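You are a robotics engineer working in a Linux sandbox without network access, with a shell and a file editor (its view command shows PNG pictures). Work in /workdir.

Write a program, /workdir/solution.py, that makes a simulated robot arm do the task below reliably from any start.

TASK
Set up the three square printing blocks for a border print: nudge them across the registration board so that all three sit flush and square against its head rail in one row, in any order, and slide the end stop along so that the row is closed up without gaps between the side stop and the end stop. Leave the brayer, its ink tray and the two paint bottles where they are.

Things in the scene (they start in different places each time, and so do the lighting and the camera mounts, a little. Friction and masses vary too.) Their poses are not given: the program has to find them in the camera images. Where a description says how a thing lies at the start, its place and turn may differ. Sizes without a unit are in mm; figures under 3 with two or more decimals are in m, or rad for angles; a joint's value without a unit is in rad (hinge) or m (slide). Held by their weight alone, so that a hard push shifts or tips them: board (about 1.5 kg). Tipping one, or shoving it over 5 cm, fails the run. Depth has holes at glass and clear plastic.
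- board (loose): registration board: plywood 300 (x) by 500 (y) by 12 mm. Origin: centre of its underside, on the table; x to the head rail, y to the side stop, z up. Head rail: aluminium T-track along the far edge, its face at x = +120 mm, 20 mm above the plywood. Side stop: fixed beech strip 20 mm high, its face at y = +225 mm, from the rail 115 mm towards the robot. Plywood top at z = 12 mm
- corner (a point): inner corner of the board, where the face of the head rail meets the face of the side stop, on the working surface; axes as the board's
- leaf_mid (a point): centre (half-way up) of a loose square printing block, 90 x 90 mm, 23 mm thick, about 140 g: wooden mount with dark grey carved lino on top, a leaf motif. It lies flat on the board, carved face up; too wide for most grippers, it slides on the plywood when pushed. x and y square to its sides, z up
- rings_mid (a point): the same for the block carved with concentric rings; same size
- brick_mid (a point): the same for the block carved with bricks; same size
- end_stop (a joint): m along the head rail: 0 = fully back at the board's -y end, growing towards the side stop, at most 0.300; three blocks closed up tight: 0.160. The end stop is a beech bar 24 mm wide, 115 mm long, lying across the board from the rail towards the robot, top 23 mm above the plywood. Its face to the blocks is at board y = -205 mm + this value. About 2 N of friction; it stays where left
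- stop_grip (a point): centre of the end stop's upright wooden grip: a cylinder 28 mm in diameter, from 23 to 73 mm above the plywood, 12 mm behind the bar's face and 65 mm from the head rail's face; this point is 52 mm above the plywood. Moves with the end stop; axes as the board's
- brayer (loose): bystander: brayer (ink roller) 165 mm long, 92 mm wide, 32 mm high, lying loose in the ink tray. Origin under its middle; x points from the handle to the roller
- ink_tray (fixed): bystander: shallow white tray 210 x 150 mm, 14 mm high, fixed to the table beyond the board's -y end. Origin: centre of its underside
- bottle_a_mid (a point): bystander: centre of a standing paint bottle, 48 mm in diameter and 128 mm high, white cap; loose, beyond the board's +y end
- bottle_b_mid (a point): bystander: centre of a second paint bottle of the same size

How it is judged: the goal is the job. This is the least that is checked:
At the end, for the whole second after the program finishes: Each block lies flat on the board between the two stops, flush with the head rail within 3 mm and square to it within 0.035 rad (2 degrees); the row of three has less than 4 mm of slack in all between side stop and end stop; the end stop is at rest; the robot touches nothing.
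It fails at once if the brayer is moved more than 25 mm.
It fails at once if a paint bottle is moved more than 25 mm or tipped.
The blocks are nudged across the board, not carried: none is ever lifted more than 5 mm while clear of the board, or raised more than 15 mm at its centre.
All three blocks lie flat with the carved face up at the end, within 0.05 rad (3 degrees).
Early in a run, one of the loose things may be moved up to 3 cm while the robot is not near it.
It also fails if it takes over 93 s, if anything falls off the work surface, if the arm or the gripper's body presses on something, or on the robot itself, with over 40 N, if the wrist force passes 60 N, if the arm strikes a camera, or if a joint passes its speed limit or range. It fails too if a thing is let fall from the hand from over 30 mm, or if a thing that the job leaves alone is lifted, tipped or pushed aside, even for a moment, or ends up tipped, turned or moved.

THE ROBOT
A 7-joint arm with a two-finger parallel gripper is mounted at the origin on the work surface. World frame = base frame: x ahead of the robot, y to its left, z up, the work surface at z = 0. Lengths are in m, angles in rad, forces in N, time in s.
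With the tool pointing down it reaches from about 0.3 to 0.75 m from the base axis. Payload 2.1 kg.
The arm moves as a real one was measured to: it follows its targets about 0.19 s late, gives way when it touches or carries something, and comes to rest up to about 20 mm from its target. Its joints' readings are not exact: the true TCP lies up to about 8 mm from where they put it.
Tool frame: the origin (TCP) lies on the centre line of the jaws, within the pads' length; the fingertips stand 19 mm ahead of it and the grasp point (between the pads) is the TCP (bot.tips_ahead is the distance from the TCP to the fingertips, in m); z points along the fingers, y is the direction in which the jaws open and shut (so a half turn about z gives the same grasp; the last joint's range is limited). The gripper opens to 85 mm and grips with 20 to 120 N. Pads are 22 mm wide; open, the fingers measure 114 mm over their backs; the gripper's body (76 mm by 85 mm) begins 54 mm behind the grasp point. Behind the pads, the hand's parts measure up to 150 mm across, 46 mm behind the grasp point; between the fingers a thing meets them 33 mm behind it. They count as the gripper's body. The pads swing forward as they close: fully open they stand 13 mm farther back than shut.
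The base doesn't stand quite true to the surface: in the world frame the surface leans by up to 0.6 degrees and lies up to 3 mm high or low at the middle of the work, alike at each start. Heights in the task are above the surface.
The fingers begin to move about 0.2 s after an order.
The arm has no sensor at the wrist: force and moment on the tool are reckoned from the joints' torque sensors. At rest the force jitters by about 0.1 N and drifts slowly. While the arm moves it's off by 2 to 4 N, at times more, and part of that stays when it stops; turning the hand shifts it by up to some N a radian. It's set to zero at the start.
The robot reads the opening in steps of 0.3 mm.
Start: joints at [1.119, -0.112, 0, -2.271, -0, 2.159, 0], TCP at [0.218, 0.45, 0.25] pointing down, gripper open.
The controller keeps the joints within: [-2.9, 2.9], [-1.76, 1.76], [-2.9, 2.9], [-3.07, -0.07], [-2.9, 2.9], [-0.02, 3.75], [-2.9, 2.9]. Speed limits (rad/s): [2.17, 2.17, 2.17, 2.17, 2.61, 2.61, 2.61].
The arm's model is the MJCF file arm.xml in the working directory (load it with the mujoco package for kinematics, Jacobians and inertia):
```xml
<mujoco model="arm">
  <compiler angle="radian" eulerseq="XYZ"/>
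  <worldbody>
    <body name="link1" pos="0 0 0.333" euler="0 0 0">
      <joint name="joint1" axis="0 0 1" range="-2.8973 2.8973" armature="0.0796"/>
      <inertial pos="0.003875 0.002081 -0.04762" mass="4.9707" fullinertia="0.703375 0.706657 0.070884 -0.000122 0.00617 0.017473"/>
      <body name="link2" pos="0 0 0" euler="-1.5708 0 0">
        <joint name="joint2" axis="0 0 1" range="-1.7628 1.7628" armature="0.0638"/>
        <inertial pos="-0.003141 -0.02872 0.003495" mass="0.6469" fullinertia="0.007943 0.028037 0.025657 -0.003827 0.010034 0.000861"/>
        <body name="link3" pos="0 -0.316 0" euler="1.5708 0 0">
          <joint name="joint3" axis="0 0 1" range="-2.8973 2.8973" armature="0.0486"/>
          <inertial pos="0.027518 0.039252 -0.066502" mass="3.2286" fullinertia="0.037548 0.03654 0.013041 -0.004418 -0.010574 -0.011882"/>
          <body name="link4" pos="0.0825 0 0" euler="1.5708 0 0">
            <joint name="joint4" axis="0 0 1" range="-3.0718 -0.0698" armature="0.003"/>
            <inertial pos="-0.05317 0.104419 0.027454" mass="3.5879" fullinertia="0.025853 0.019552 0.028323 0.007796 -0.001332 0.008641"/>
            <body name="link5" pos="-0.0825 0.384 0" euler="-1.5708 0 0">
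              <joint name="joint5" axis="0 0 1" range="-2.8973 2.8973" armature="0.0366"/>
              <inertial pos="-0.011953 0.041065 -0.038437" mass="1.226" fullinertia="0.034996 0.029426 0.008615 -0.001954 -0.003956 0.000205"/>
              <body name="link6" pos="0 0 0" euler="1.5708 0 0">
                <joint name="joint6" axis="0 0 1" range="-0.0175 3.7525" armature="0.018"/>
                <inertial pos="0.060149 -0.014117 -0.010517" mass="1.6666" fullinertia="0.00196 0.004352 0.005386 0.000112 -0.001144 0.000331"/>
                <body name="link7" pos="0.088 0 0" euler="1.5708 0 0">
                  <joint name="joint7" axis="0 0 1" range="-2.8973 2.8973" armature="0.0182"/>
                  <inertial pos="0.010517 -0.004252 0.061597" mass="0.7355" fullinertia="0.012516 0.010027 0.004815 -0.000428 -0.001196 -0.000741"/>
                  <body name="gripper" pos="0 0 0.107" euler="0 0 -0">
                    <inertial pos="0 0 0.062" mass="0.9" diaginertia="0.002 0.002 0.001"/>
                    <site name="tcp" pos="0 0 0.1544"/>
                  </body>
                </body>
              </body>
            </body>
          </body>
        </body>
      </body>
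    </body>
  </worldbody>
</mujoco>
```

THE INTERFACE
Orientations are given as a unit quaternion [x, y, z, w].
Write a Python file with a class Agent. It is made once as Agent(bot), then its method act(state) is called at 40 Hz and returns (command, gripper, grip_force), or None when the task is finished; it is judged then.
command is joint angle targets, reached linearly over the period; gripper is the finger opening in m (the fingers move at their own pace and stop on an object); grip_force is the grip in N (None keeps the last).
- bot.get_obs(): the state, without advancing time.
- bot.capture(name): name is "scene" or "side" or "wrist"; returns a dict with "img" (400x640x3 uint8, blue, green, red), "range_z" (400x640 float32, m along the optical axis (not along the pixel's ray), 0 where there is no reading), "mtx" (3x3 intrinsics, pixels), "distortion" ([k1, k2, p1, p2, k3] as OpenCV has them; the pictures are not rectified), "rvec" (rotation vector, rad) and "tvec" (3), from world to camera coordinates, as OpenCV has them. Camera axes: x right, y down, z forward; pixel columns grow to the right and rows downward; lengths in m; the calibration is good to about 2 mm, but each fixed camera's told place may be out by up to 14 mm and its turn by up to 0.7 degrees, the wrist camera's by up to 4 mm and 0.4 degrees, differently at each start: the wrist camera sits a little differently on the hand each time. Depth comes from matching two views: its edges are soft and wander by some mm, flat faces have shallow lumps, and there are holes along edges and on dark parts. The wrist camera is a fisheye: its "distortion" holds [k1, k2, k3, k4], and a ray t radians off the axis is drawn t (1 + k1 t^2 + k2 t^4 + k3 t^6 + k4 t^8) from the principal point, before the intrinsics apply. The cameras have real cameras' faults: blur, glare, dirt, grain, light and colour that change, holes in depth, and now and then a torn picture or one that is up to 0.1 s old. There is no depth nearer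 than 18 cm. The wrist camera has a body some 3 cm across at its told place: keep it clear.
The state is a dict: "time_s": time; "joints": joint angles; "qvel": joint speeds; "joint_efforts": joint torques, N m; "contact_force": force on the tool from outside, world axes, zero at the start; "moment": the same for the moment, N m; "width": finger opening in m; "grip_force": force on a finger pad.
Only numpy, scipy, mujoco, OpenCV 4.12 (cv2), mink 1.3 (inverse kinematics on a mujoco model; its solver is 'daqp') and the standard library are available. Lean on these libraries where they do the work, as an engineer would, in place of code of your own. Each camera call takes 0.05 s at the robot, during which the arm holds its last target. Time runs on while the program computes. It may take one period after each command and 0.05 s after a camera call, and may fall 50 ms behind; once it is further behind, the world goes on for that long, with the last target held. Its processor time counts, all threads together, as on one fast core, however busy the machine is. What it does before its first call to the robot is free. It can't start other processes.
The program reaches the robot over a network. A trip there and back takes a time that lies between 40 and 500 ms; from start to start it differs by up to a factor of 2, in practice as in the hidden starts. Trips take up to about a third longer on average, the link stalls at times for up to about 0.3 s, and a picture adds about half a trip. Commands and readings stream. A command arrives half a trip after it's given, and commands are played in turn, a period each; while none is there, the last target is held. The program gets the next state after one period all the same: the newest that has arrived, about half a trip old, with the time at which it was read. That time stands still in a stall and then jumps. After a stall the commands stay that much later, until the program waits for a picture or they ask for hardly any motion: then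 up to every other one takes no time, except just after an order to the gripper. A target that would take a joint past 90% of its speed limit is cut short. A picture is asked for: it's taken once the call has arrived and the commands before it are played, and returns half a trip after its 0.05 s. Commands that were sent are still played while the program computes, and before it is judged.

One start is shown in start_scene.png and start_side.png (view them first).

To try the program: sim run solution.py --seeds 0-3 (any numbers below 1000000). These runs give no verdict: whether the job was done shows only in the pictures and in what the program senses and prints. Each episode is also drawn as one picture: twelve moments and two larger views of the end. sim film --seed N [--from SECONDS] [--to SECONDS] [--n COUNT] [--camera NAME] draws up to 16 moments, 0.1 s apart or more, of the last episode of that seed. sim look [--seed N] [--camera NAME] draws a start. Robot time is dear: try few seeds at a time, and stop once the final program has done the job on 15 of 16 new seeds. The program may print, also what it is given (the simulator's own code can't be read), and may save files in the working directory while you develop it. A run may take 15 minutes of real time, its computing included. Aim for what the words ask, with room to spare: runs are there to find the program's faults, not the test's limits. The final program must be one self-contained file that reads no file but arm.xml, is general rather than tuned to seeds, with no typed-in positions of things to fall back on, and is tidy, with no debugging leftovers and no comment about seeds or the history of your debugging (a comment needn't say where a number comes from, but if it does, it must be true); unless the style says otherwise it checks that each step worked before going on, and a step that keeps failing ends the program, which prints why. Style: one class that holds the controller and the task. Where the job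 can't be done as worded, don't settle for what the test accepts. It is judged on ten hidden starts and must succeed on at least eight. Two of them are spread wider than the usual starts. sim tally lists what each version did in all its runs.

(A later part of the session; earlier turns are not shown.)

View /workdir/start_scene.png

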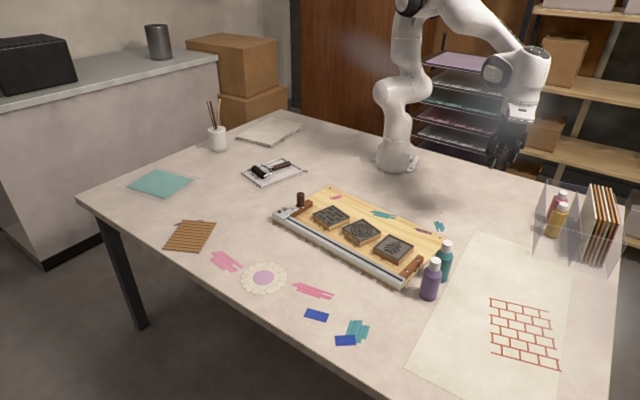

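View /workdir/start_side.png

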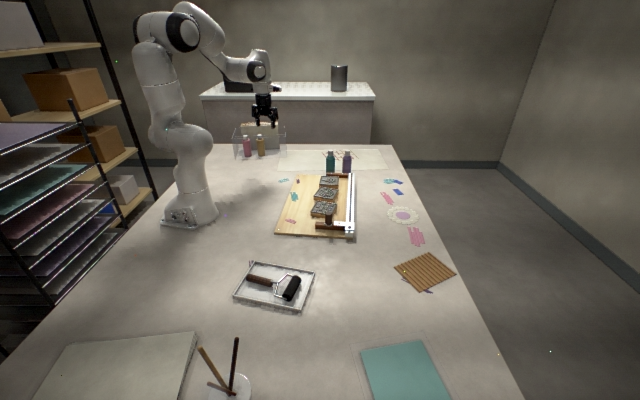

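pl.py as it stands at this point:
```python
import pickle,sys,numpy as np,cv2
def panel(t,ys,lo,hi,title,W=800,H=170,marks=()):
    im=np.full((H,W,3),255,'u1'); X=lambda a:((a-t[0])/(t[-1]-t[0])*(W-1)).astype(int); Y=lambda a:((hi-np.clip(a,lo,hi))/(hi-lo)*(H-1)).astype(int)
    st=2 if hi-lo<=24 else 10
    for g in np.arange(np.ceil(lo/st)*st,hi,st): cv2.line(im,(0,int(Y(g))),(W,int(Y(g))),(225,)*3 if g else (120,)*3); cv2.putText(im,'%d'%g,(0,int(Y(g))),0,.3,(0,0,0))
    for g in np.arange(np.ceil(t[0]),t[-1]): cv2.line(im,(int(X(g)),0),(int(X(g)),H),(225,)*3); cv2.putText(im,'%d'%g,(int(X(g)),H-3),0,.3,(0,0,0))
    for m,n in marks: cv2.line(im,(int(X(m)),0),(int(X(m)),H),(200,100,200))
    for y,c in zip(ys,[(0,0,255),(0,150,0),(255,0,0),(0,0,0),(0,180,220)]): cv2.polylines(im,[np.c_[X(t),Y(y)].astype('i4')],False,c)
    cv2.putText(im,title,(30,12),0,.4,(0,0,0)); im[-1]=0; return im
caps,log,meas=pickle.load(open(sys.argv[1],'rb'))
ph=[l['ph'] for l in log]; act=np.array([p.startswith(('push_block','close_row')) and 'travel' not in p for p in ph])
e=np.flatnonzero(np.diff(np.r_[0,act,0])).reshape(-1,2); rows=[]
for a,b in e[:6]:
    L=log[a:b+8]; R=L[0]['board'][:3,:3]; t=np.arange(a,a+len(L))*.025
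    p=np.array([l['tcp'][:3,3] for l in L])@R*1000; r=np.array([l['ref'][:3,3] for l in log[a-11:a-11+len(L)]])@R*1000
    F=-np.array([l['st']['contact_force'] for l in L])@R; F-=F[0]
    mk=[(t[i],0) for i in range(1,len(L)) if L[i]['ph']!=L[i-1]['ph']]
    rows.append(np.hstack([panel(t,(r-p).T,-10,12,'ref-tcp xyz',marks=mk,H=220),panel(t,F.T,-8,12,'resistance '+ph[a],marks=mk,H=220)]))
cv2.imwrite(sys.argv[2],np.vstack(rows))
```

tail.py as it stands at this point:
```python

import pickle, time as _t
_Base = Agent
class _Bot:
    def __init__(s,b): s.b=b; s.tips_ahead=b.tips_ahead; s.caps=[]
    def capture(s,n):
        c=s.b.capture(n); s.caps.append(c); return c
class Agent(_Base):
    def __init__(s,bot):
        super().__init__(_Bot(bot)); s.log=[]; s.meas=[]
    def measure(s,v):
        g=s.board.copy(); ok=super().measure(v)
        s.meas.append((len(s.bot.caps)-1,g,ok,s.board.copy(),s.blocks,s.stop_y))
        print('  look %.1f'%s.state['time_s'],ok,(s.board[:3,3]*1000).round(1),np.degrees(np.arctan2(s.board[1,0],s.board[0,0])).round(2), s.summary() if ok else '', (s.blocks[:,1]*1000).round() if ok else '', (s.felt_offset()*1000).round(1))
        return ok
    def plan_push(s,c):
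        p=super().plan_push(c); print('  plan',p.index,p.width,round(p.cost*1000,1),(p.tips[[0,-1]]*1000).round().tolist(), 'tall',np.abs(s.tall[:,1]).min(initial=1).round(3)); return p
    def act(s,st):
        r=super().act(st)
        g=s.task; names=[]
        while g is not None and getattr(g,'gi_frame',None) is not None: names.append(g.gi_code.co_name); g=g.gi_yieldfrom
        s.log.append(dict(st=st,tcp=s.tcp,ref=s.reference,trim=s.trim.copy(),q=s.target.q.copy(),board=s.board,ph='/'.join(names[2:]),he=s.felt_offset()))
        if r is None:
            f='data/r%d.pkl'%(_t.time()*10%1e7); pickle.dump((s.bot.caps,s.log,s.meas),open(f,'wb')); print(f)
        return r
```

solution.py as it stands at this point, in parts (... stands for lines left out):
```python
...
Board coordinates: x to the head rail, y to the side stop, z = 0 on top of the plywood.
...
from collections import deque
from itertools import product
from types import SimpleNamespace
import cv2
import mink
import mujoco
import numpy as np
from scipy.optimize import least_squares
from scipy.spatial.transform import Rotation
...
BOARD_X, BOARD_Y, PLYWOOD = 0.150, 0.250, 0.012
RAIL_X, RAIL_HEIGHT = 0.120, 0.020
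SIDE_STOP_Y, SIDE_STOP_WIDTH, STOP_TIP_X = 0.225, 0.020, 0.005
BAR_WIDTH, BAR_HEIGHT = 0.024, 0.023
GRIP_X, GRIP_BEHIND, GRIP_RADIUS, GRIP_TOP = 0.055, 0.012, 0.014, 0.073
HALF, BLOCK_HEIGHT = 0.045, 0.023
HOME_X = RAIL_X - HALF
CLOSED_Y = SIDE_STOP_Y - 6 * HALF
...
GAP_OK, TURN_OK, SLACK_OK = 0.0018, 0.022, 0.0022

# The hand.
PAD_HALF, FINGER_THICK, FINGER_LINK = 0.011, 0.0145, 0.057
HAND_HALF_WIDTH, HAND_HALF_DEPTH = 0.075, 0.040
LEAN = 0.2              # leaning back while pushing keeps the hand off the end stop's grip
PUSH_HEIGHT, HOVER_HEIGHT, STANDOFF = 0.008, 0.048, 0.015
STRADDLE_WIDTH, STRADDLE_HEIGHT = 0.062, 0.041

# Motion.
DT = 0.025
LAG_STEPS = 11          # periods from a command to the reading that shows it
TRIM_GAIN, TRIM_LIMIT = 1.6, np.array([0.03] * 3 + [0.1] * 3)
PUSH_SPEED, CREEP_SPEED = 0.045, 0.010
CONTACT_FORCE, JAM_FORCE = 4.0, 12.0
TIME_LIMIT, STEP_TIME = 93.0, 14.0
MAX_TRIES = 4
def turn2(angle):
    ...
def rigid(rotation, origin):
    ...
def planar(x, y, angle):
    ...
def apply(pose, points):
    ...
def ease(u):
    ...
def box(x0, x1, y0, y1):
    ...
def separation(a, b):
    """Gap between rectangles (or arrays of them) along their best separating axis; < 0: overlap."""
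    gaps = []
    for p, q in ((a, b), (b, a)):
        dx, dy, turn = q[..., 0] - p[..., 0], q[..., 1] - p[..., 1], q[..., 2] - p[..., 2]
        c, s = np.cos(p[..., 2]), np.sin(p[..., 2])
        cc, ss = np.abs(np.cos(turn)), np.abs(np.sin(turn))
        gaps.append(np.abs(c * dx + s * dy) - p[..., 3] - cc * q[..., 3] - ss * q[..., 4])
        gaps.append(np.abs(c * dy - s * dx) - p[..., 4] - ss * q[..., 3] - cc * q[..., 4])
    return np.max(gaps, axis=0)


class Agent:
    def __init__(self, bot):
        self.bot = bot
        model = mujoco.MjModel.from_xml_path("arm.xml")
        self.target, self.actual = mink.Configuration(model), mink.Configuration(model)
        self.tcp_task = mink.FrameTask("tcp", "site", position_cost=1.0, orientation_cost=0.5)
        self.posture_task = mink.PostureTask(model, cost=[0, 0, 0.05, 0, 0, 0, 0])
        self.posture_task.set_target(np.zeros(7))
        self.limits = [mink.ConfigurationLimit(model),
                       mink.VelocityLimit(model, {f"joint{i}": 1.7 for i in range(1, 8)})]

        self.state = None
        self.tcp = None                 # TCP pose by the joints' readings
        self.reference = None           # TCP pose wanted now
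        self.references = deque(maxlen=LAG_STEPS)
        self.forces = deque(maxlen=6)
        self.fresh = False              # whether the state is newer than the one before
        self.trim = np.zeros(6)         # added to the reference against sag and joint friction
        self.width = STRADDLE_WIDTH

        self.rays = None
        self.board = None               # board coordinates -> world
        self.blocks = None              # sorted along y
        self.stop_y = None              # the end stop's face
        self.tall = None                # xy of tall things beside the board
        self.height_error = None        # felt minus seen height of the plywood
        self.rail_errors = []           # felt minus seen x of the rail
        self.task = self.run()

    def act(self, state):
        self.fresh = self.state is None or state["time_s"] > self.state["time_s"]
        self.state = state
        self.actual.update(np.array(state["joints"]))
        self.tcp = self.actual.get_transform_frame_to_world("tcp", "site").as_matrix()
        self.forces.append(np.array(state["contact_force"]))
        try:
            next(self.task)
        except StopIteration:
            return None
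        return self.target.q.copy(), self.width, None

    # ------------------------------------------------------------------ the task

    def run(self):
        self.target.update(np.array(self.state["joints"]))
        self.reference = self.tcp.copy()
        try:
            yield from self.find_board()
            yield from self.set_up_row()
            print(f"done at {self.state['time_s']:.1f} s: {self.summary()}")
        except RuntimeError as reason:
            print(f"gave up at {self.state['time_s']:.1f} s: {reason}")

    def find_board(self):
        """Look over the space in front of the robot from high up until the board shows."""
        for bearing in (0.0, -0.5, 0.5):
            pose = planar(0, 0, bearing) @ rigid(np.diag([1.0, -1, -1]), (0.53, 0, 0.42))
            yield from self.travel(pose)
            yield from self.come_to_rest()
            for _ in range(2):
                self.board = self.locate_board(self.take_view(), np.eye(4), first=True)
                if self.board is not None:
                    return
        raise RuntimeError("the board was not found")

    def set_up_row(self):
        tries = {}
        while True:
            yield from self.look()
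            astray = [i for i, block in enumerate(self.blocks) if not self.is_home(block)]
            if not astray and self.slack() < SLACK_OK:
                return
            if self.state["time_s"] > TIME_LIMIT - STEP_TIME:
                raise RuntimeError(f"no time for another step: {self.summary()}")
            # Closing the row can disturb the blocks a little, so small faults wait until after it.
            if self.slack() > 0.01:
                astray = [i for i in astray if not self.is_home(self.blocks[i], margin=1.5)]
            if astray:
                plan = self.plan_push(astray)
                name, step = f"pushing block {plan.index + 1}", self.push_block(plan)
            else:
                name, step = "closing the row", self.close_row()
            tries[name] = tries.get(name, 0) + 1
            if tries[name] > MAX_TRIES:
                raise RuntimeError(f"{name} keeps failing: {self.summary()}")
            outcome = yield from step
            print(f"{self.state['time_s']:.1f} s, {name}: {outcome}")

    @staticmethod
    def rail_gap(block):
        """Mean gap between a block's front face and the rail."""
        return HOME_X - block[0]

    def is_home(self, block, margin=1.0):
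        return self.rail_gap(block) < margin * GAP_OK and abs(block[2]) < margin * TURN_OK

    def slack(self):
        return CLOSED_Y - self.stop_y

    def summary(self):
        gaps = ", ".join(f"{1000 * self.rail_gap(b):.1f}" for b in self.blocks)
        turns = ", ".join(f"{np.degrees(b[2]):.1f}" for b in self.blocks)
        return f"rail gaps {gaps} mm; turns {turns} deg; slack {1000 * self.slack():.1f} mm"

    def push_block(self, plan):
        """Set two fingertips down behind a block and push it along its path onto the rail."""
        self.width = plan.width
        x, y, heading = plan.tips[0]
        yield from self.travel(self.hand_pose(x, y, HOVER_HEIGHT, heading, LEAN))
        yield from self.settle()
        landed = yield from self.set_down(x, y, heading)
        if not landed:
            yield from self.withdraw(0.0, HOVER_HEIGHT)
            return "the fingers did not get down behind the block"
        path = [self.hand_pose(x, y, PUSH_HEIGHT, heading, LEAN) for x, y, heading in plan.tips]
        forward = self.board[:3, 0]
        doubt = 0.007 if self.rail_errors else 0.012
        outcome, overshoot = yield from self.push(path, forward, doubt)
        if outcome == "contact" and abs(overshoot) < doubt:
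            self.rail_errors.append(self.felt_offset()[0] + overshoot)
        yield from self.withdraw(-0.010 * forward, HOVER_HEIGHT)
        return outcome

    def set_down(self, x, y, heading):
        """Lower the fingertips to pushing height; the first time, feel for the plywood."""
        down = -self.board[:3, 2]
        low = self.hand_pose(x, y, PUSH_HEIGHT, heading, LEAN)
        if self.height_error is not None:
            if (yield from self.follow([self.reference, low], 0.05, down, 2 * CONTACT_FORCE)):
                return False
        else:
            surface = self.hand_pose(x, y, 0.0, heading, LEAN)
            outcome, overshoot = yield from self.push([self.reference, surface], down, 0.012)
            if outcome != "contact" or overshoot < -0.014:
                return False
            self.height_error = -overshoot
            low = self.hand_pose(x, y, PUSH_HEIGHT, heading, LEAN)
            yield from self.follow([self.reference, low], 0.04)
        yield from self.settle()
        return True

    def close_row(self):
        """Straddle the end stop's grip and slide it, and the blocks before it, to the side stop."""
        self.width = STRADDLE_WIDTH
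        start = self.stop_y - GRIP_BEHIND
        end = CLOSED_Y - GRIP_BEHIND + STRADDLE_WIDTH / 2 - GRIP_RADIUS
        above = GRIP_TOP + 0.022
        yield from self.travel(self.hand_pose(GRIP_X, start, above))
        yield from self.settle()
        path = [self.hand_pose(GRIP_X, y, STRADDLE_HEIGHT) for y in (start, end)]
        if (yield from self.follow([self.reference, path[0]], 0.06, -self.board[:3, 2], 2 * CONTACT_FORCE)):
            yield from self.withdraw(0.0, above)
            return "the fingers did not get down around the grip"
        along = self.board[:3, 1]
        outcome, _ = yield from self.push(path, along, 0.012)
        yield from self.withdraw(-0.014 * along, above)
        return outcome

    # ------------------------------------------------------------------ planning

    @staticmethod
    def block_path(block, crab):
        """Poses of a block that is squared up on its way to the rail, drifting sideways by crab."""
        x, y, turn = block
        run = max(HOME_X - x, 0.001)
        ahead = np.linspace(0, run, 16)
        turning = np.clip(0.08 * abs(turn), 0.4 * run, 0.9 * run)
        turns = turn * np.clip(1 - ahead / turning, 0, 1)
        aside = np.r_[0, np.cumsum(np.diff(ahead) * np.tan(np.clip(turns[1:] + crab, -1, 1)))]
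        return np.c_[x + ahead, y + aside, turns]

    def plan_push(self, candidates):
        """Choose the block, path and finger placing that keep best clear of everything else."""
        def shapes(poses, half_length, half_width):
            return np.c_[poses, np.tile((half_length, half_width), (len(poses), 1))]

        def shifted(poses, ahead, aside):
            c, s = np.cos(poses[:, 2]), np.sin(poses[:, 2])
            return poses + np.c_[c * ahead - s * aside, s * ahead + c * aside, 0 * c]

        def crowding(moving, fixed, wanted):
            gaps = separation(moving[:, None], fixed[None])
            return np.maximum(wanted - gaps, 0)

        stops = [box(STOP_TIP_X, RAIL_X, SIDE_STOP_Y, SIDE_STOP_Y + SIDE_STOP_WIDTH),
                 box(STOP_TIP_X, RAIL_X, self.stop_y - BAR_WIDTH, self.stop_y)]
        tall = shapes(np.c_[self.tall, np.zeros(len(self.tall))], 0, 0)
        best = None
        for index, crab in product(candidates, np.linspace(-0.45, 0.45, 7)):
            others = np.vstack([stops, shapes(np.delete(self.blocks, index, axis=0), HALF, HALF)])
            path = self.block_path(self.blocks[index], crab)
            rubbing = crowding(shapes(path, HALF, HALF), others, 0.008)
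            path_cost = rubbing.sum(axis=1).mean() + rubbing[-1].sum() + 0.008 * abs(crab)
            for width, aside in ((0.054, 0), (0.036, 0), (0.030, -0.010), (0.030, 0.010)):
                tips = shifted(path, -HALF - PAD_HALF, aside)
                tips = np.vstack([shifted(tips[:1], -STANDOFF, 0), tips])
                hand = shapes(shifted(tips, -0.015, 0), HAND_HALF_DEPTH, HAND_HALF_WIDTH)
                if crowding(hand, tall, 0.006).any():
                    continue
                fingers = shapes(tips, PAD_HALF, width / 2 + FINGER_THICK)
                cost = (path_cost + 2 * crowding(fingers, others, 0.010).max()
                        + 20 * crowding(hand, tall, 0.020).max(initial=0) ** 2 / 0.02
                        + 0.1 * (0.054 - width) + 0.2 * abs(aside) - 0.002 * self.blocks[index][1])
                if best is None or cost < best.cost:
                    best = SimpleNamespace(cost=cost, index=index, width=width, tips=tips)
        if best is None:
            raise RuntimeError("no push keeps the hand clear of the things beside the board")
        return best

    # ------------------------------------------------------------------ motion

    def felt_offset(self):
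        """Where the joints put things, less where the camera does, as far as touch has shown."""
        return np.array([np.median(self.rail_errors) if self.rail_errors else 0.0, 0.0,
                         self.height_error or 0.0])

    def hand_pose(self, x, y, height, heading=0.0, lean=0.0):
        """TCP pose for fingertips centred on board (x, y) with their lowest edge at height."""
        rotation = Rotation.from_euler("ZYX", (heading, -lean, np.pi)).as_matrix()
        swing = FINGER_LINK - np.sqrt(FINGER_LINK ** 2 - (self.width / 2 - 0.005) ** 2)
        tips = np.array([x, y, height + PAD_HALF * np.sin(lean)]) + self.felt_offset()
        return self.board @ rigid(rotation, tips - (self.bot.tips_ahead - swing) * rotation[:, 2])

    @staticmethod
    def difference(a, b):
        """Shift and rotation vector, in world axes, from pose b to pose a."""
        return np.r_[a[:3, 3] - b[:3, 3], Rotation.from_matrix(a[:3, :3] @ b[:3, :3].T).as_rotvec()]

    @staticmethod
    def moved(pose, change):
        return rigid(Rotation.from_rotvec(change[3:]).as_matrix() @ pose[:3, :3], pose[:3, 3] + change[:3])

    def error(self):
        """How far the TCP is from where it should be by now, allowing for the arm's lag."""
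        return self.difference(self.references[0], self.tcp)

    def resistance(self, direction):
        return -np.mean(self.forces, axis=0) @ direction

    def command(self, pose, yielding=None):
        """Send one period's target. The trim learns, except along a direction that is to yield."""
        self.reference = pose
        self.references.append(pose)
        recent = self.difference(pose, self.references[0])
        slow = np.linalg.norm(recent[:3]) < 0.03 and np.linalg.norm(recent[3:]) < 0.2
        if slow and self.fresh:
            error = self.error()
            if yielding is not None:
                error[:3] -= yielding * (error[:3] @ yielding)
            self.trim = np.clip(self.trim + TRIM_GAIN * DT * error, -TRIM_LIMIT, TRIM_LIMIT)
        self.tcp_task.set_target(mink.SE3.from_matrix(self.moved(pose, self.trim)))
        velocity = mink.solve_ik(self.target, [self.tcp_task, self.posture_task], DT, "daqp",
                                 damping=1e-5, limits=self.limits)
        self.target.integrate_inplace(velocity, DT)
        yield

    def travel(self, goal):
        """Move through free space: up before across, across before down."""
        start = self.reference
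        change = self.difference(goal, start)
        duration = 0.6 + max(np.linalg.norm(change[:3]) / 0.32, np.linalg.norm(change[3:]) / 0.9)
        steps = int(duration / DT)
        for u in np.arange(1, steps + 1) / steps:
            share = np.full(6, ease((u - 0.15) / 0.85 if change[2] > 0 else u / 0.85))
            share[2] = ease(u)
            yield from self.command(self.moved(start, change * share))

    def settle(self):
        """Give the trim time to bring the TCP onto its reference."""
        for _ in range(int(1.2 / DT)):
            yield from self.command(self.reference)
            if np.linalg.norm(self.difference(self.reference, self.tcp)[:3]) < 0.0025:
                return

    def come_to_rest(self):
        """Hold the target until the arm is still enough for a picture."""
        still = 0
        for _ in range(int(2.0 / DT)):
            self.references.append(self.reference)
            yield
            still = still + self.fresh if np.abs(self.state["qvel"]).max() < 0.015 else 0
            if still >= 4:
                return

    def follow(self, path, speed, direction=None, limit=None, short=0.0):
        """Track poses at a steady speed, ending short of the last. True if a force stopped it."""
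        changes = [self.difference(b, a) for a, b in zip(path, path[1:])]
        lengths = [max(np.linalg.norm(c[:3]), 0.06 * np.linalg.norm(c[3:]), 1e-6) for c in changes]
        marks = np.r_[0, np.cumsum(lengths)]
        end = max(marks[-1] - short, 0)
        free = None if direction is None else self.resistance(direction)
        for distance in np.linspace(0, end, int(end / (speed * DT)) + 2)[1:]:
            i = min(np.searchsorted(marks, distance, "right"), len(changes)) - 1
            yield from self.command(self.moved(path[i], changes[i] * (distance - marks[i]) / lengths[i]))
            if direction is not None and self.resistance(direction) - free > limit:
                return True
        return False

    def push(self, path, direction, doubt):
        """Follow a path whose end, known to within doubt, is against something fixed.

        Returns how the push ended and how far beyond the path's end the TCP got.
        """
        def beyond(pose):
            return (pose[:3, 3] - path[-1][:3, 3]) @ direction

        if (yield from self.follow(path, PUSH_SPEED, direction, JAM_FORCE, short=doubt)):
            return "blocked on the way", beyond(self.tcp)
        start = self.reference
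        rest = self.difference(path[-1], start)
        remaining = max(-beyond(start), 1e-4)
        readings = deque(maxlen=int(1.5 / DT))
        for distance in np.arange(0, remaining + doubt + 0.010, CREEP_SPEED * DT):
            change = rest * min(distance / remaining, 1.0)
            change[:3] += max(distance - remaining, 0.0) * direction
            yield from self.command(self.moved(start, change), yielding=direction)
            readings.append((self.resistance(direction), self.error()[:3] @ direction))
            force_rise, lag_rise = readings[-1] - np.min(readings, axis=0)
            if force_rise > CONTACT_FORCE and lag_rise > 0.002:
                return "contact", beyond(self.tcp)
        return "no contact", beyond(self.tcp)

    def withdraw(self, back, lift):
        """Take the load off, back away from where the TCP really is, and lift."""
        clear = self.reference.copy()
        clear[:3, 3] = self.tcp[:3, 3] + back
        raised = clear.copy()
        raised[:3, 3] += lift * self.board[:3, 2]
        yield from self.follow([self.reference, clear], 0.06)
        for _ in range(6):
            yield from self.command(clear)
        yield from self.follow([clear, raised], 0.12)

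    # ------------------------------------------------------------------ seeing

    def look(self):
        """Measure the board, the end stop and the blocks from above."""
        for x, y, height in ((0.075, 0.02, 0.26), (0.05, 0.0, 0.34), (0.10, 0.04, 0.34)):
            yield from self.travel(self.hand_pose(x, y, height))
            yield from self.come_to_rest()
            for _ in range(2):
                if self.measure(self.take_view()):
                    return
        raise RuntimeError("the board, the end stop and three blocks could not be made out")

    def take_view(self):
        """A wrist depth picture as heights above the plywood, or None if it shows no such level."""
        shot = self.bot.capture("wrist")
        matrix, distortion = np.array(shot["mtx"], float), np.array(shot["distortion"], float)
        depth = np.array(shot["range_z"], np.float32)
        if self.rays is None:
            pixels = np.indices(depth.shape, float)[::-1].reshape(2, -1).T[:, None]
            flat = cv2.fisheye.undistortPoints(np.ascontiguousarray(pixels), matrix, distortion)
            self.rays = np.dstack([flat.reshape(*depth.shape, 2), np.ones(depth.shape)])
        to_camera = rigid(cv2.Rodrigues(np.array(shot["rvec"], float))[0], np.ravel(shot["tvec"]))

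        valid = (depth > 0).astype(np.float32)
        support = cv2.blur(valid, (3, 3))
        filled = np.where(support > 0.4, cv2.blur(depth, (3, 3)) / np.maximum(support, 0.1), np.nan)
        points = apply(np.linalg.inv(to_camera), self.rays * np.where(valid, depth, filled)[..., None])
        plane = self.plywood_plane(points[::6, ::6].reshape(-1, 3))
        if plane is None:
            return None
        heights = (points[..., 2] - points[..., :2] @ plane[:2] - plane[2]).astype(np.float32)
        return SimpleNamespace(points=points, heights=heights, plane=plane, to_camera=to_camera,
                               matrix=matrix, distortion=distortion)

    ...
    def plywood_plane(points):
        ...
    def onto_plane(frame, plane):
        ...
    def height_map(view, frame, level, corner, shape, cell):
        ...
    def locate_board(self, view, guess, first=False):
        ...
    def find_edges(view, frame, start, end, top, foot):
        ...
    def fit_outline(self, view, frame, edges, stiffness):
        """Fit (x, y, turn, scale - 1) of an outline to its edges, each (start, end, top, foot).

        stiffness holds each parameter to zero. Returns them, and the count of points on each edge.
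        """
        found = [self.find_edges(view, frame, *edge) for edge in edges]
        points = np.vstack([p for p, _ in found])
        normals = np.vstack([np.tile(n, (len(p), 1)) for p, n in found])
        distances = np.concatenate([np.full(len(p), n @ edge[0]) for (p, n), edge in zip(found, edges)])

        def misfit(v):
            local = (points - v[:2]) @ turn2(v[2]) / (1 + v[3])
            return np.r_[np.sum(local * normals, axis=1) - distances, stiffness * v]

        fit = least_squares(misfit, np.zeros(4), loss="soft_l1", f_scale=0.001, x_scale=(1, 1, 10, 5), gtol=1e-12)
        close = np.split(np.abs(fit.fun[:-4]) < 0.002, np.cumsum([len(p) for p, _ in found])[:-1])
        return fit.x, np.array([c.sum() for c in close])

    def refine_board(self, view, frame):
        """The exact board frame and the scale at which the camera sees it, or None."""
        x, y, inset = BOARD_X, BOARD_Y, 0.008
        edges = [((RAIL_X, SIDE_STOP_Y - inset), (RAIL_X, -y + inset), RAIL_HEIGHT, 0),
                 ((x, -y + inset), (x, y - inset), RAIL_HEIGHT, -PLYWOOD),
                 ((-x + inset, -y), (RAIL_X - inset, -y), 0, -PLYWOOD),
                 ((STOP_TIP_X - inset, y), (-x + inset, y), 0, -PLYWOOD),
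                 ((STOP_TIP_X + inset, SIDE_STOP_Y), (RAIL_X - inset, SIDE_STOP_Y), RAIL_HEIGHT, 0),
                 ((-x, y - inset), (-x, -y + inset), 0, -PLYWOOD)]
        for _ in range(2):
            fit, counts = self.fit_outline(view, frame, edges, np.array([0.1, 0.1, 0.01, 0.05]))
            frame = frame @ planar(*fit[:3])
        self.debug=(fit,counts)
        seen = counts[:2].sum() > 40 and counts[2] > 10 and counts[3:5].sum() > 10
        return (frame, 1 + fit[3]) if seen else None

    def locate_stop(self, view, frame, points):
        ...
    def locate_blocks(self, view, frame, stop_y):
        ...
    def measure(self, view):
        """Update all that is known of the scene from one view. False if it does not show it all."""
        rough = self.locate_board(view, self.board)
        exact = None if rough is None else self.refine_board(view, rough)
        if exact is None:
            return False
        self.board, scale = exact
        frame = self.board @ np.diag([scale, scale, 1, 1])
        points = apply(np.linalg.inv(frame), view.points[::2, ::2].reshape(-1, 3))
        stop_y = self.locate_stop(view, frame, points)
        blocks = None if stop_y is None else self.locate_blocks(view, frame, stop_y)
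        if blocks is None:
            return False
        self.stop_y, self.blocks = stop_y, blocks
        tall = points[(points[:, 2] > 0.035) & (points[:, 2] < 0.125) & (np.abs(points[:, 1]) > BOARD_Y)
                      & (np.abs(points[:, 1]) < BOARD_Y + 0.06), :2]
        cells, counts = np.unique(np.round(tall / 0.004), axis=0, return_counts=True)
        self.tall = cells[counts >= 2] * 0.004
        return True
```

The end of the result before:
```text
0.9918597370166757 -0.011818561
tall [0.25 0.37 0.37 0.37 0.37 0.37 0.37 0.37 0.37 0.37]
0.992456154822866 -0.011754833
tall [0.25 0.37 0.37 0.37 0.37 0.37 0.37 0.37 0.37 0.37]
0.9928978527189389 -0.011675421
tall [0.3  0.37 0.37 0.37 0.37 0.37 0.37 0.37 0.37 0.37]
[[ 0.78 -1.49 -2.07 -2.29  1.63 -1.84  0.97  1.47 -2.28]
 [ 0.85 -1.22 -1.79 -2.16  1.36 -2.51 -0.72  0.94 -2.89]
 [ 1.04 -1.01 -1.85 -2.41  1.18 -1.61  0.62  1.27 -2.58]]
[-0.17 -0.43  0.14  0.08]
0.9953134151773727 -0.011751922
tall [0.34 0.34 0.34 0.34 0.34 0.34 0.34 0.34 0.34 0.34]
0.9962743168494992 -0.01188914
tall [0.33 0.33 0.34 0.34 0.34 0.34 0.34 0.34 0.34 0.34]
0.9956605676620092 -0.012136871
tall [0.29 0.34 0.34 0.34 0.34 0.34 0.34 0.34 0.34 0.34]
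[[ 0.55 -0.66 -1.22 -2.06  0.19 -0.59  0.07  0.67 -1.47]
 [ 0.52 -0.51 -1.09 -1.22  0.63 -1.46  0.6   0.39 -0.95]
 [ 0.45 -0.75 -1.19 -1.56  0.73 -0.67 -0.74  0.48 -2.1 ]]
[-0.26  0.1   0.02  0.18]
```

```bash
cd /workdir; python - <<'E'
s=open('solution.py').read()
def rep(a,b):
    global s
    assert s.count(a)==1,a
    s=s.replace(a,b)
def between(a,b,new):
    global s
    i=s.index(a); j=s.index(b,i); s=s[:i]+new+s[j:]
between('STRADDLE_WIDTH, STRADDLE_HEIGHT','def turn2','''OPEN_WIDTH, GRASP_HEIGHT, GRASP_FORCE = 0.066, 0.038, 50.0
HOLD_DOWN = 18.0        # pressed on the grip, so that the end stop slides and the board does not

# The arm as springs and dampers at the joints and at the flange, fitted to logged moves.
JOINT_STIFFNESS = np.diag([37.0, 31, 46, 24, 42, 30, 11.5])
JOINT_DAMPING = np.diag([5.0, 6.6, 5.5, 5.3, 3.4, 2.4, 1.1])
FLANGE_STIFFNESS = np.diag([470.0] * 3 + [18.0] * 3)
FLANGE_DAMPING = np.diag([41.0] * 3 + [2.3] * 3)
JOINT_FRICTION = np.array([0.9, 1.15, 0.8, 0.9, 0.8, 0.8, 0.55])

# Motion.
DT = 0.025
LAG_STEPS = 8           # periods from a command to the reading that shows it
TRIM_GAIN, TRIM_LIMIT = 1.6, np.array([0.03] * 3 + [0.1] * 3)
PUSH_SPEED, CREEP_SPEED = 0.05, 0.010
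TIME_LIMIT, STEP_TIME = 93.0, 13.0
MAX_TRIES = 4


''')
rep('''        self.references = deque(maxlen=LAG_STEPS)
''','''        self.references = deque(maxlen=LAG_STEPS + 1)
''')
between('        self.trim = np.zeros(6) ','        self.rays = None','''        self.trim = np.zeros(6)         # added to the reference to take out the error that is left
        self.lead = np.zeros(7)         # added to the joint targets to make the torques needed
        self.load = np.zeros(3)         # force to put on what the hand holds
        self.guide = None               # the one direction in which what it holds can move
        self.width = OPEN_WIDTH

''')
between('        self.height_error = None','        self.task =','''        self.touches = [[], [], []]     # felt minus seen x, y and z, from contacts with the board
''')
rep("return self.target.q.copy(), self.width, None","return self.target.q + self.lead, self.width, GRASP_FORCE")
between('        forward = self.board[:3, 0]','    # ------------------------------------------------------------------ planning','''        outcome = yield from self.push(path, axis=0, rise=2.5, jam=3.5)
        yield from self.withdraw(-0.008 * self.board[:3, 0], HOVER_HEIGHT)
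        return outcome

    def set_down(self, x, y, heading):
        """Lower the fingertips to pushing height; the first time, feel for the plywood."""
        if self.touches[2]:
            landed = yield from self.descend(self.hand_pose(x, y, PUSH_HEIGHT, heading, LEAN))
        else:
            yield from self.push([self.reference, self.hand_pose(x, y, 0.0, heading, LEAN)],
                                 axis=2, rise=2.5, jam=5.0)
            landed = bool(self.touches[2])
            if landed:
                yield from self.follow([self.reference, self.hand_pose(x, y, PUSH_HEIGHT, heading, LEAN)], 0.04)
        if landed:
            yield from self.settle()
        return landed

    def close_row(self):
        """Take the end stop by its grip and slide it, and the blocks before it, to the side stop."""
        self.width = OPEN_WIDTH
        above = GRIP_TOP + 0.025
        # Aiming a little ahead lets the closing jaws centre the stop even when it is fully back.
        start = self.stop_y - GRIP_BEHIND + (0.006 if self.slack() > 0.02 else 0.0)
        low, end = (self.hand_pose(GRIP_X, y, GRASP_HEIGHT, width=2 * GRIP_RADIUS)
                    for y in (start, CLOSED_Y - GRIP_BEHIND))
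        yield from self.travel(self.hand_pose(GRIP_X, start, above))
        yield from self.settle()
        if not (yield from self.descend(low)):
            yield from self.withdraw(0.0, above)
            return "the fingers did not get down around the grip"
        yield from self.settle()
        self.guide = self.board[:3, 1]
        yield from self.move_fingers(2 * GRIP_RADIUS - 0.012)
        if abs(self.state["width"] - 2 * GRIP_RADIUS) < 0.005:
            yield from self.press(HOLD_DOWN)
            outcome = yield from self.push([self.reference, end], axis=1, rise=3.0, jam=9.0, least=5.5)
            yield from self.unload(self.guide)
            yield from self.press(0.0)
        else:
            outcome = "the grip was not between the fingers"
        yield from self.move_fingers(OPEN_WIDTH)
        self.guide = None
        yield from self.withdraw(0.0, above - GRASP_HEIGHT)
        return outcome

''')
between('        return np.array([np.median(self.rail_errors)','        rotation = Rotation.from_euler("ZYX"','''        return np.array([np.median(errors) if errors else 0.0 for errors in self.touches])

    def hand_pose(self, x, y, height, heading=0.0, lean=0.0, width=None):
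        """TCP pose for fingertips centred on board (x, y) with their lowest edge at height."""
''')
rep("(self.width / 2 - 0.005)","((width or self.width) / 2 - 0.005)")
between('            if yielding is not None:','    def travel','''            if self.guide is not None:
                error = np.r_[self.guide * (error[:3] @ self.guide), np.zeros(3)]
            if yielding is not None:
                error[:3] -= yielding * (error[:3] @ yielding)
            self.trim = np.clip(self.trim + TRIM_GAIN * DT * error, -TRIM_LIMIT, TRIM_LIMIT)
        self.tcp_task.set_target(mink.SE3.from_matrix(self.moved(pose, self.trim)))
        velocity = mink.solve_ik(self.target, [self.tcp_task, self.posture_task], DT, "daqp",
                                 damping=1e-5, limits=self.limits)
        self.target.integrate_inplace(velocity, DT)
        self.feed_forward(velocity)
        yield

    def feed_forward(self, velocity):
        """Lead the joint targets by as much as friction, damping and the load will hold them back."""
        model, data = self.target.model, self.target.data
        flange, tcp = np.zeros((6, 7)), np.zeros((3, 7))
        mujoco.mj_jacBody(model, data, flange[:3], flange[3:], model.body("gripper").id)
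        mujoco.mj_jacSite(model, data, tcp, None, model.site("tcp").id)
        torque = (JOINT_FRICTION * np.tanh(velocity / 0.004) + tcp.T @ self.load
                  + (JOINT_DAMPING + flange.T @ FLANGE_DAMPING @ flange) @ velocity)
        lead = np.linalg.solve(JOINT_STIFFNESS + flange.T @ FLANGE_STIFFNESS @ flange, torque)
        self.lead += np.clip(0.5 * (lead - self.lead), -0.012, 0.012)

''')
rep("mink.VelocityLimit(model, {f\"joint{i}\": 1.7","mink.VelocityLimit(model, {f\"joint{i}\": 1.4")
rep('''            self.references.append(self.reference)
            yield
''','''            self.references.append(self.reference)
            self.feed_forward(np.zeros(7))
            yield
''')
between('    def follow','    # ------------------------------------------------------------------ seeing','''    def move_fingers(self, width):
        """Order an opening and wait until the fingers have reached it or stopped on something."""
        before, self.width = self.state["width"], width
        widths = deque(maxlen=6)
        for _ in range(int(2.0 / DT)):
            yield from self.command(self.reference, yielding=self.guide)
            if self.fresh:
                widths.append(self.state["width"])
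            stopped = len(widths) == 6 and abs(widths[-1] - before) > 0.005 and np.ptp(widths) < 0.0007
            if stopped or abs(self.state["width"] - width) < 0.004:
                return

    def press(self, force):
        """Ramp the downward force on what the hand holds."""
        for self.load in np.linspace(self.load, -force * self.board[:3, 2], 16):
            yield from self.command(self.reference, yielding=self.guide)
        for _ in range(LAG_STEPS if force else 0):
            yield from self.command(self.reference, yielding=self.guide)

    def follow(self, path, speed, short=0.0, halt=None):
        """Track poses, ending short of the last, with ramps from and to creep speed.

        Returns False if halt() ended it early.
        """
        changes = [self.difference(b, a) for a, b in zip(path, path[1:])]
        lengths = [max(np.linalg.norm(c[:3]), 0.06 * np.linalg.norm(c[3:]), 1e-6) for c in changes]
        marks = np.r_[0, np.cumsum(lengths)]
        distance, end = 0.0, marks[-1] - short
        while distance < end:
            ramp = np.sqrt(CREEP_SPEED ** 2 + 6 * speed * min(distance, end - distance))
            distance = min(distance + min(speed, ramp) * DT, end)
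            i = min(np.searchsorted(marks, distance, "right"), len(changes)) - 1
            yield from self.command(self.moved(path[i], changes[i] * (distance - marks[i]) / lengths[i]))
            if halt is not None and halt():
                return False
        return True

    def descend(self, goal):
        """Go down to a pose that should be free. False if the hand lands on something."""
        down = -self.board[:3, 2]
        free = self.resistance(down)
        return (yield from self.follow([self.reference, goal], 0.07, halt=lambda: self.resistance(down) > free + 6.0))

    def push(self, path, axis, rise, jam, least=0.0):
        """Follow a path that ends against a fixed part of the board, creeping the last of the way.

        axis is the board axis along which it ends: +x, +y or -z. A resistance of jam before the
        creep stops the push. Contact is a rise in resistance, to least or more, as the arm stalls.
        """
        sign = -1 if axis == 2 else 1
        direction = sign * self.board[:3, axis]
        doubt = 0.007 if self.touches[axis] else 0.013
        free = self.resistance(direction)

        def beyond(pose):
            return (pose[:3, 3] - path[-1][:3, 3]) @ direction

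        if not (yield from self.follow(path, PUSH_SPEED, doubt, lambda: self.resistance(direction) > free + jam)):
            return "blocked on the way"
        start = self.reference
        rest = self.difference(path[-1], start)
        remaining = max(-beyond(start), 1e-4)
        readings = deque(maxlen=int(2.0 / DT))
        for distance in np.arange(0, remaining + doubt + 0.020, CREEP_SPEED * DT):
            change = rest * min(distance / remaining, 1.0)
            change[:3] += max(distance - remaining, 0.0) * direction
            yield from self.command(self.moved(start, change), yielding=direction)
            readings.append((self.resistance(direction) - free, self.error()[:3] @ direction))
            force_rise, lag_rise = readings[-1] - np.min(readings, axis=0)
            if force_rise > rise and lag_rise > 0.003 and readings[-1][0] > least:
                if abs(beyond(self.tcp)) < doubt:
                    self.touches[axis].append(self.felt_offset()[axis] + sign * beyond(self.tcp))
                return "contact"
            if beyond(self.tcp) > doubt:
                break
        return "no contact"

    def unload(self, direction):
        """Take the reference back along a direction to where the TCP really is."""
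        lead = (self.reference[:3, 3] - self.tcp[:3, 3]) @ direction
        start = self.reference
        for share in np.linspace(0, 1, 6):
            yield from self.command(self.moved(start, np.r_[-share * lead * direction, 0, 0, 0]), yielding=direction)

    def withdraw(self, back, lift):
        """Back away from where the TCP really is, and lift."""
        clear = self.reference.copy()
        clear[:3, 3] = self.tcp[:3, 3] + back
        raised = clear.copy()
        raised[:3, 3] += lift * self.board[:3, 2]
        yield from self.follow([self.reference, clear], 0.12)
        yield from self.follow([clear, raised], 0.2)

''')
rep('''            for _ in range(2):
                if self.measure(self.take_view()):
''','''            for _ in range(2):
                if self.measure(self.take_view(shots)):
''')
rep('''        for x, y, height in ((0.075''','''        # The finer verdicts come once no more than one block is left to be pushed.
        waiting = 3 if self.blocks is None else sum(self.rail_gap(block) > 0.01 for block in self.blocks)
        shots = 2 if waiting > 1 else 5
        for x, y, height in ((0.075''')
rep("self.take_view(), np.eye(4)","self.take_view(1), np.eye(4)")
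between('    def take_view','        if self.rays is None','''    def take_view(self, count):
        """The mean of some wrist depth pictures as heights above the plywood; None if it is not seen."""
        shots = [self.bot.capture("wrist") for _ in range(count)]
        shot = shots[count // 2]
        matrix, distortion = np.array(shot["mtx"], float), np.array(shot["distortion"], float)
        depths = np.array([s["range_z"] for s in shots], np.float32)
        depth = depths.sum(axis=0) / np.maximum((depths > 0).sum(axis=0), 1).astype(np.float32)
''')
rep('loss="soft_l1"','loss="cauchy"')
rep('''        fit = least_squares(misfit, np.zeros(4), loss="cauchy", f_scale=0.001, x_scale=(1, 1, 10, 5), gtol=1e-12)
''','''        guess = np.zeros(4)
        for loss in ("soft_l1", "cauchy"):
            fit = least_squares(misfit, guess, loss=loss, f_scale=0.001, x_scale=(1, 1, 10, 5), gtol=1e-12)
            guess = fit.x
''')
rep("        self.debug=(fit,counts)\n","")
between('        tall = points[(points','        return True\n\0' if False else '        cells, counts','''        raised = cv2.erode(((view.heights > 0.030) & (view.heights < 0.130)).astype(np.uint8), np.ones((5, 5)))
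        tall = apply(np.linalg.inv(frame), view.points[raised > 0])[:, :2]
        tall = tall[np.abs(np.abs(tall[:, 1]) - BOARD_Y - 0.03) < 0.03]
''')
rep('''        cells, counts = np.unique(np.round(tall / 0.004), axis=0, return_counts=True)
        self.tall = cells[counts >= 2] * 0.004
''','''        self.tall = np.unique(np.round(tall / 0.004), axis=0) * 0.004
''')
open('solution.py','w').write(s)
E
sed -i 's/a-11:a-11/a-8:a-8/; s/panel(t,F.T,-8,12/panel(t,F.T,-12,12/' pl.py; sed -i 's/q=s.target.q.copy()/q=s.target.q+s.lead/' tail.py
cat solution.py tail.py > dev.py; time sim run dev.py --seeds 1-2
```

```text
seed 1: stopped at 80.85 s: the program stopped with an error, or used up its computing time (80.85 s, 0.73 s of it while the program computed)
  peaks (forces smoothed over 0.04 s; joint_speed as a share of its limit): {'wrist_N': 15.8, 'joint_speed': 0.59}
  printed:
    Traceback (most recent call last):
      File "/workdir/dev.py", line 754, in act
        f='data/r%d.pkl'%(_t.time()*10%1e7); pickle.dump((s.bot.caps,s.log,s.meas),open(f,'wb')); print(f)
                                             ~~~~~~~~~~~^^^^^^^^^^^^^^^^^^^^^^^^^^^^^^^^^^^^^^^^
    OSError: [Errno 27] File too large
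      look 4.6 True [556.5 -37.1  13.7] 10.76 rail gaps 68.3, 55.5, 68.2 mm; turns 1.3, -1.3, -3.4 deg; slack 155.4 mm [-94.  26. 159.] [0. 0. 0.]
      plan 2 0.054 -0.3 [[-64.0, 163.0, -59.0], [19.0, 158.0, 0.0]] tall 1.0
    15.0 s, pushing block 3: contact
      look 17.0 True [556.5 -37.1  13.6] 10.7 rail gaps 68.2, 55.0, 0.8 mm; turns 0.6, -1.9, -0.2 deg; slack 154.7 mm [-94.  25. 160.] [0.5 0.  2.2]
      plan 1 0.054 -0.1 [[-51.0, 28.0, -33.0], [19.0, 25.0, 0.0]] tall 1.0
    23.5 s, pushing block 2: contact
      look 25.3 True [556.5 -37.   13.7] 10.74 rail gaps 67.8, 0.4, 0.2 mm; turns 1.7, -0.1, -0.4 deg; slack 154.9 mm [-94.  25. 160.] [-1.5  0.   2.2]
      plan 0 0.054 0.2 [[-64.0, -96.0, 29.0], [19.0, -94.0, 0.0]] tall 1.0
    32.2 s, pushing block 1: contact
      look 34.3 True [557.6 -37.2  13.8] 10.88 rail gaps 0.6, 0.5, 0.5 mm; turns -0.5, -0.1, -0.1 deg; slack 154.6 mm [-92.  25. 160.] [-3.5  0.   2.2]
    45.8 s, closing the row: contact
      look 47.6 True [557.5 -37.   13.8] 10.77 rail gaps 1.9, 1.8, 1.9 mm; turns 2.0, 1.4, 2.6 deg; slack 2.1 mm [ -2.  90. 180.] [-3.5  3.6  2.2]
      plan 0 0.036 32.0 [[2.0, -5.0, 35.0], [19.0, -2.0, 0.0]] tall 1.0
    53.4 s, pushing block 1: contact
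      look 55.2 True [557.4 -37.   13.7] 10.79 rail gaps 1.4, 1.9, 1.6 mm; turns 1.8, 1.8, 2.3 deg; slack 2.3 mm [ -2.  90. 180.] [-4.6  3.6  2.2]
      plan 0 0.036 32.0 [[3.0, -4.0, 31.0], [19.0, -2.0, 0.0]] tall 1.0
    61.0 s, pushing block 1: contact
      look 62.8 True [557.4 -36.9  13.7] 10.77 rail gaps 1.3, 1.7, 1.6 mm; turns 1.3, 1.1, 2.1 deg; slack 2.5 mm [ -2.  88. 180.] [-5.4  3.6  2.2]
      plan 2 0.036 31.5 [[2.0, 177.0, 36.0], [19.0, 180.0, 0.0]] tall 1.0
    69.6 s, pushing block 3: contact
      look 71.6 True [557.3 -37.   13.7] 10.79 rail gaps 1.3, 1.8, 0.9 mm; turns 1.3, 1.4, 1.1 deg; slack 2.1 mm [ -2.  90. 180.] [-4.4  3.6  2.2]
      plan 1 0.036 32.3 [[2.0, 88.0, 25.0], [19.0, 90.0, 0.0]] tall 1.0
    78.2 s, pushing block 2: contact
      look 80.2 True [557.6 -37.5  13.7] 10.76 rail gaps 1.6, 1.3, 1.4 mm; turns 1.3, 0.9, 1.1 deg; slack 1.7 mm [ -2.  88. 180.] [-3.5  3.6  2.2]
    gave up at 80.2 s: no time for another step: rail gaps 1.6, 1.3, 1.4 mm; turns 1.3, 0.9, 1.1 deg; slack 1.7 mm
seed 2: stopped at 84.08 s: the program stopped with an error, or used up its computing time (84.08 s, 0.6 s of it while the program computed)
  peaks (forces smoothed over 0.04 s; joint_speed as a share of its limit): {'wrist_N': 15.18, 'joint_speed': 0.68}
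  printed:
    Traceback (most recent call last):
      File "/workdir/dev.py", line 754, in act
        f='data/r%d.pkl'%(_t.time()*10%1e7); pickle.dump((s.bot.caps,s.log,s.meas),open(f,'wb')); print(f)
                                             ~~~~~~~~~~~^^^^^^^^^^^^^^^^^^^^^^^^^^^^^^^^^^^^^^^^
    OSError: [Errno 27] File too large
      look 4.8 True [438.   63.9  12. ] -7.22 rail gaps 61.8, 70.2, 51.8 mm; turns -11.9, -14.7, 4.0 deg; slack 140.3 mm [-96.  33. 162.] [0. 0. 0.]
      plan 2 0.054 -0.3 [[-48.0, 157.0, 71.0], [19.0, 162.0, 0.0]] tall 1.0
    13.6 s, pushing block 3: contact
      look 15.6 True [438.4  64.   12.1] -7.25 rail gaps 61.9, 70.4, -0.1 mm; turns -12.0, -14.9, -0.1 deg; slack 140.8 mm [-96.  33. 163.] [-4.1  0.   2.2]
      plan 1 0.054 -0.1 [[-64.0, 51.0, -261.0], [19.0, 30.0, 0.0]] tall 1.0
    20.7 s, pushing block 2: blocked on the way
      look 22.9 True [438.4  63.6  12. ] -7.21 rail gaps 61.8, 68.2, -0.3 mm; turns -12.3, -15.1, -0.3 deg; slack 140.5 mm [-95.  32. 163.] [-4.1  0.   2.2]
      plan 1 0.054 -0.1 [[-62.0, 51.0, -264.0], [19.0, 29.0, 0.0]] tall 1.0
    29.0 s, pushing block 2: contact
      look 31.0 True [438.7  63.8  12. ] -7.25 rail gaps 61.8, 0.1, -0.0 mm; turns -11.8, -0.4, -0.0 deg; slack 140.6 mm [-95.  29. 163.] [-5.3  0.   2.2]
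      plan 0 0.054 0.2 [[-56.0, -81.0, -206.0], [19.0, -97.0, 0.0]] tall 1.0
    38.2 s, pushing block 1: contact
      look 40.4 True [438.9  63.9  12. ] -7.23 rail gaps 0.2, 0.2, -0.3 mm; turns 0.4, -0.2, -0.4 deg; slack 140.3 mm [-95.  29. 163.] [-6.6  0.   2.2]
    50.9 s, closing the row: contact
      look 52.6 True [438.5  64.   12.1] -7.3 rail gaps 1.4, 1.1, 0.8 mm; turns 1.6, 2.0, 2.2 deg; slack 2.3 mm [ -2.  88. 180.] [-6.6 -2.3  2.2]
      plan 2 0.036 32.6 [[3.0, 177.0, 38.0], [19.0, 180.0, 0.0]] tall 1.0
    57.9 s, pushing block 3: blocked on the way
      look 60.0 True [438.7  63.7  12.1] -7.33 rail gaps 1.6, 1.0, 1.4 mm; turns 2.0, 1.5, 1.7 deg; slack 2.8 mm [ -2.  90. 180.] [-6.6 -2.3  2.2]
      plan 0 0.036 30.8 [[2.0, -5.0, 35.0], [19.0, -2.0, 0.0]] tall 1.0
    65.8 s, pushing block 1: contact
      look 67.7 True [438.7  64.   12. ] -7.36 rail gaps 1.4, 1.3, 1.4 mm; turns 1.9, 1.3, 1.5 deg; slack 2.6 mm [ -2.  90. 180.] [-7.5 -2.3  2.2]
      plan 0 0.036 30.8 [[3.0, -4.0, 33.0], [19.0, -2.0, 0.0]] tall 1.0
    73.7 s, pushing block 1: contact
      look 75.5 True [438.5  64.   12. ] -7.28 rail gaps 1.2, 1.1, 1.1 mm; turns 2.1, 1.2, 1.2 deg; slack 2.4 mm [ -2.  90. 180.] [-8.4 -2.3  2.2]
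      plan 0 0.036 31.3 [[3.0, -5.0, 36.0], [19.0, -2.0, 0.0]] tall 1.0
    81.5 s, pushing block 1: contact
      look 83.4 True [438.8  63.9  12. ] -7.35 rail gaps 1.3, 1.3, 1.4 mm; turns 1.8, 1.7, 1.5 deg; slack 2.4 mm [ -2.  90. 180.] [-8.5 -2.3  2.2]
    gave up at 83.4 s: no time for another step: rail gaps 1.3, 1.3, 1.4 mm; turns 1.8, 1.7, 1.5 deg; slack 2.4 mm
seed 1 drawn, picture: /workdir/pics/film_7_1.png
seed 2 drawn, picture: /workdir/pics/film_7_2.png
2 run

real	3m42.603s
user	0m0.064s
sys	0m0.012s
```

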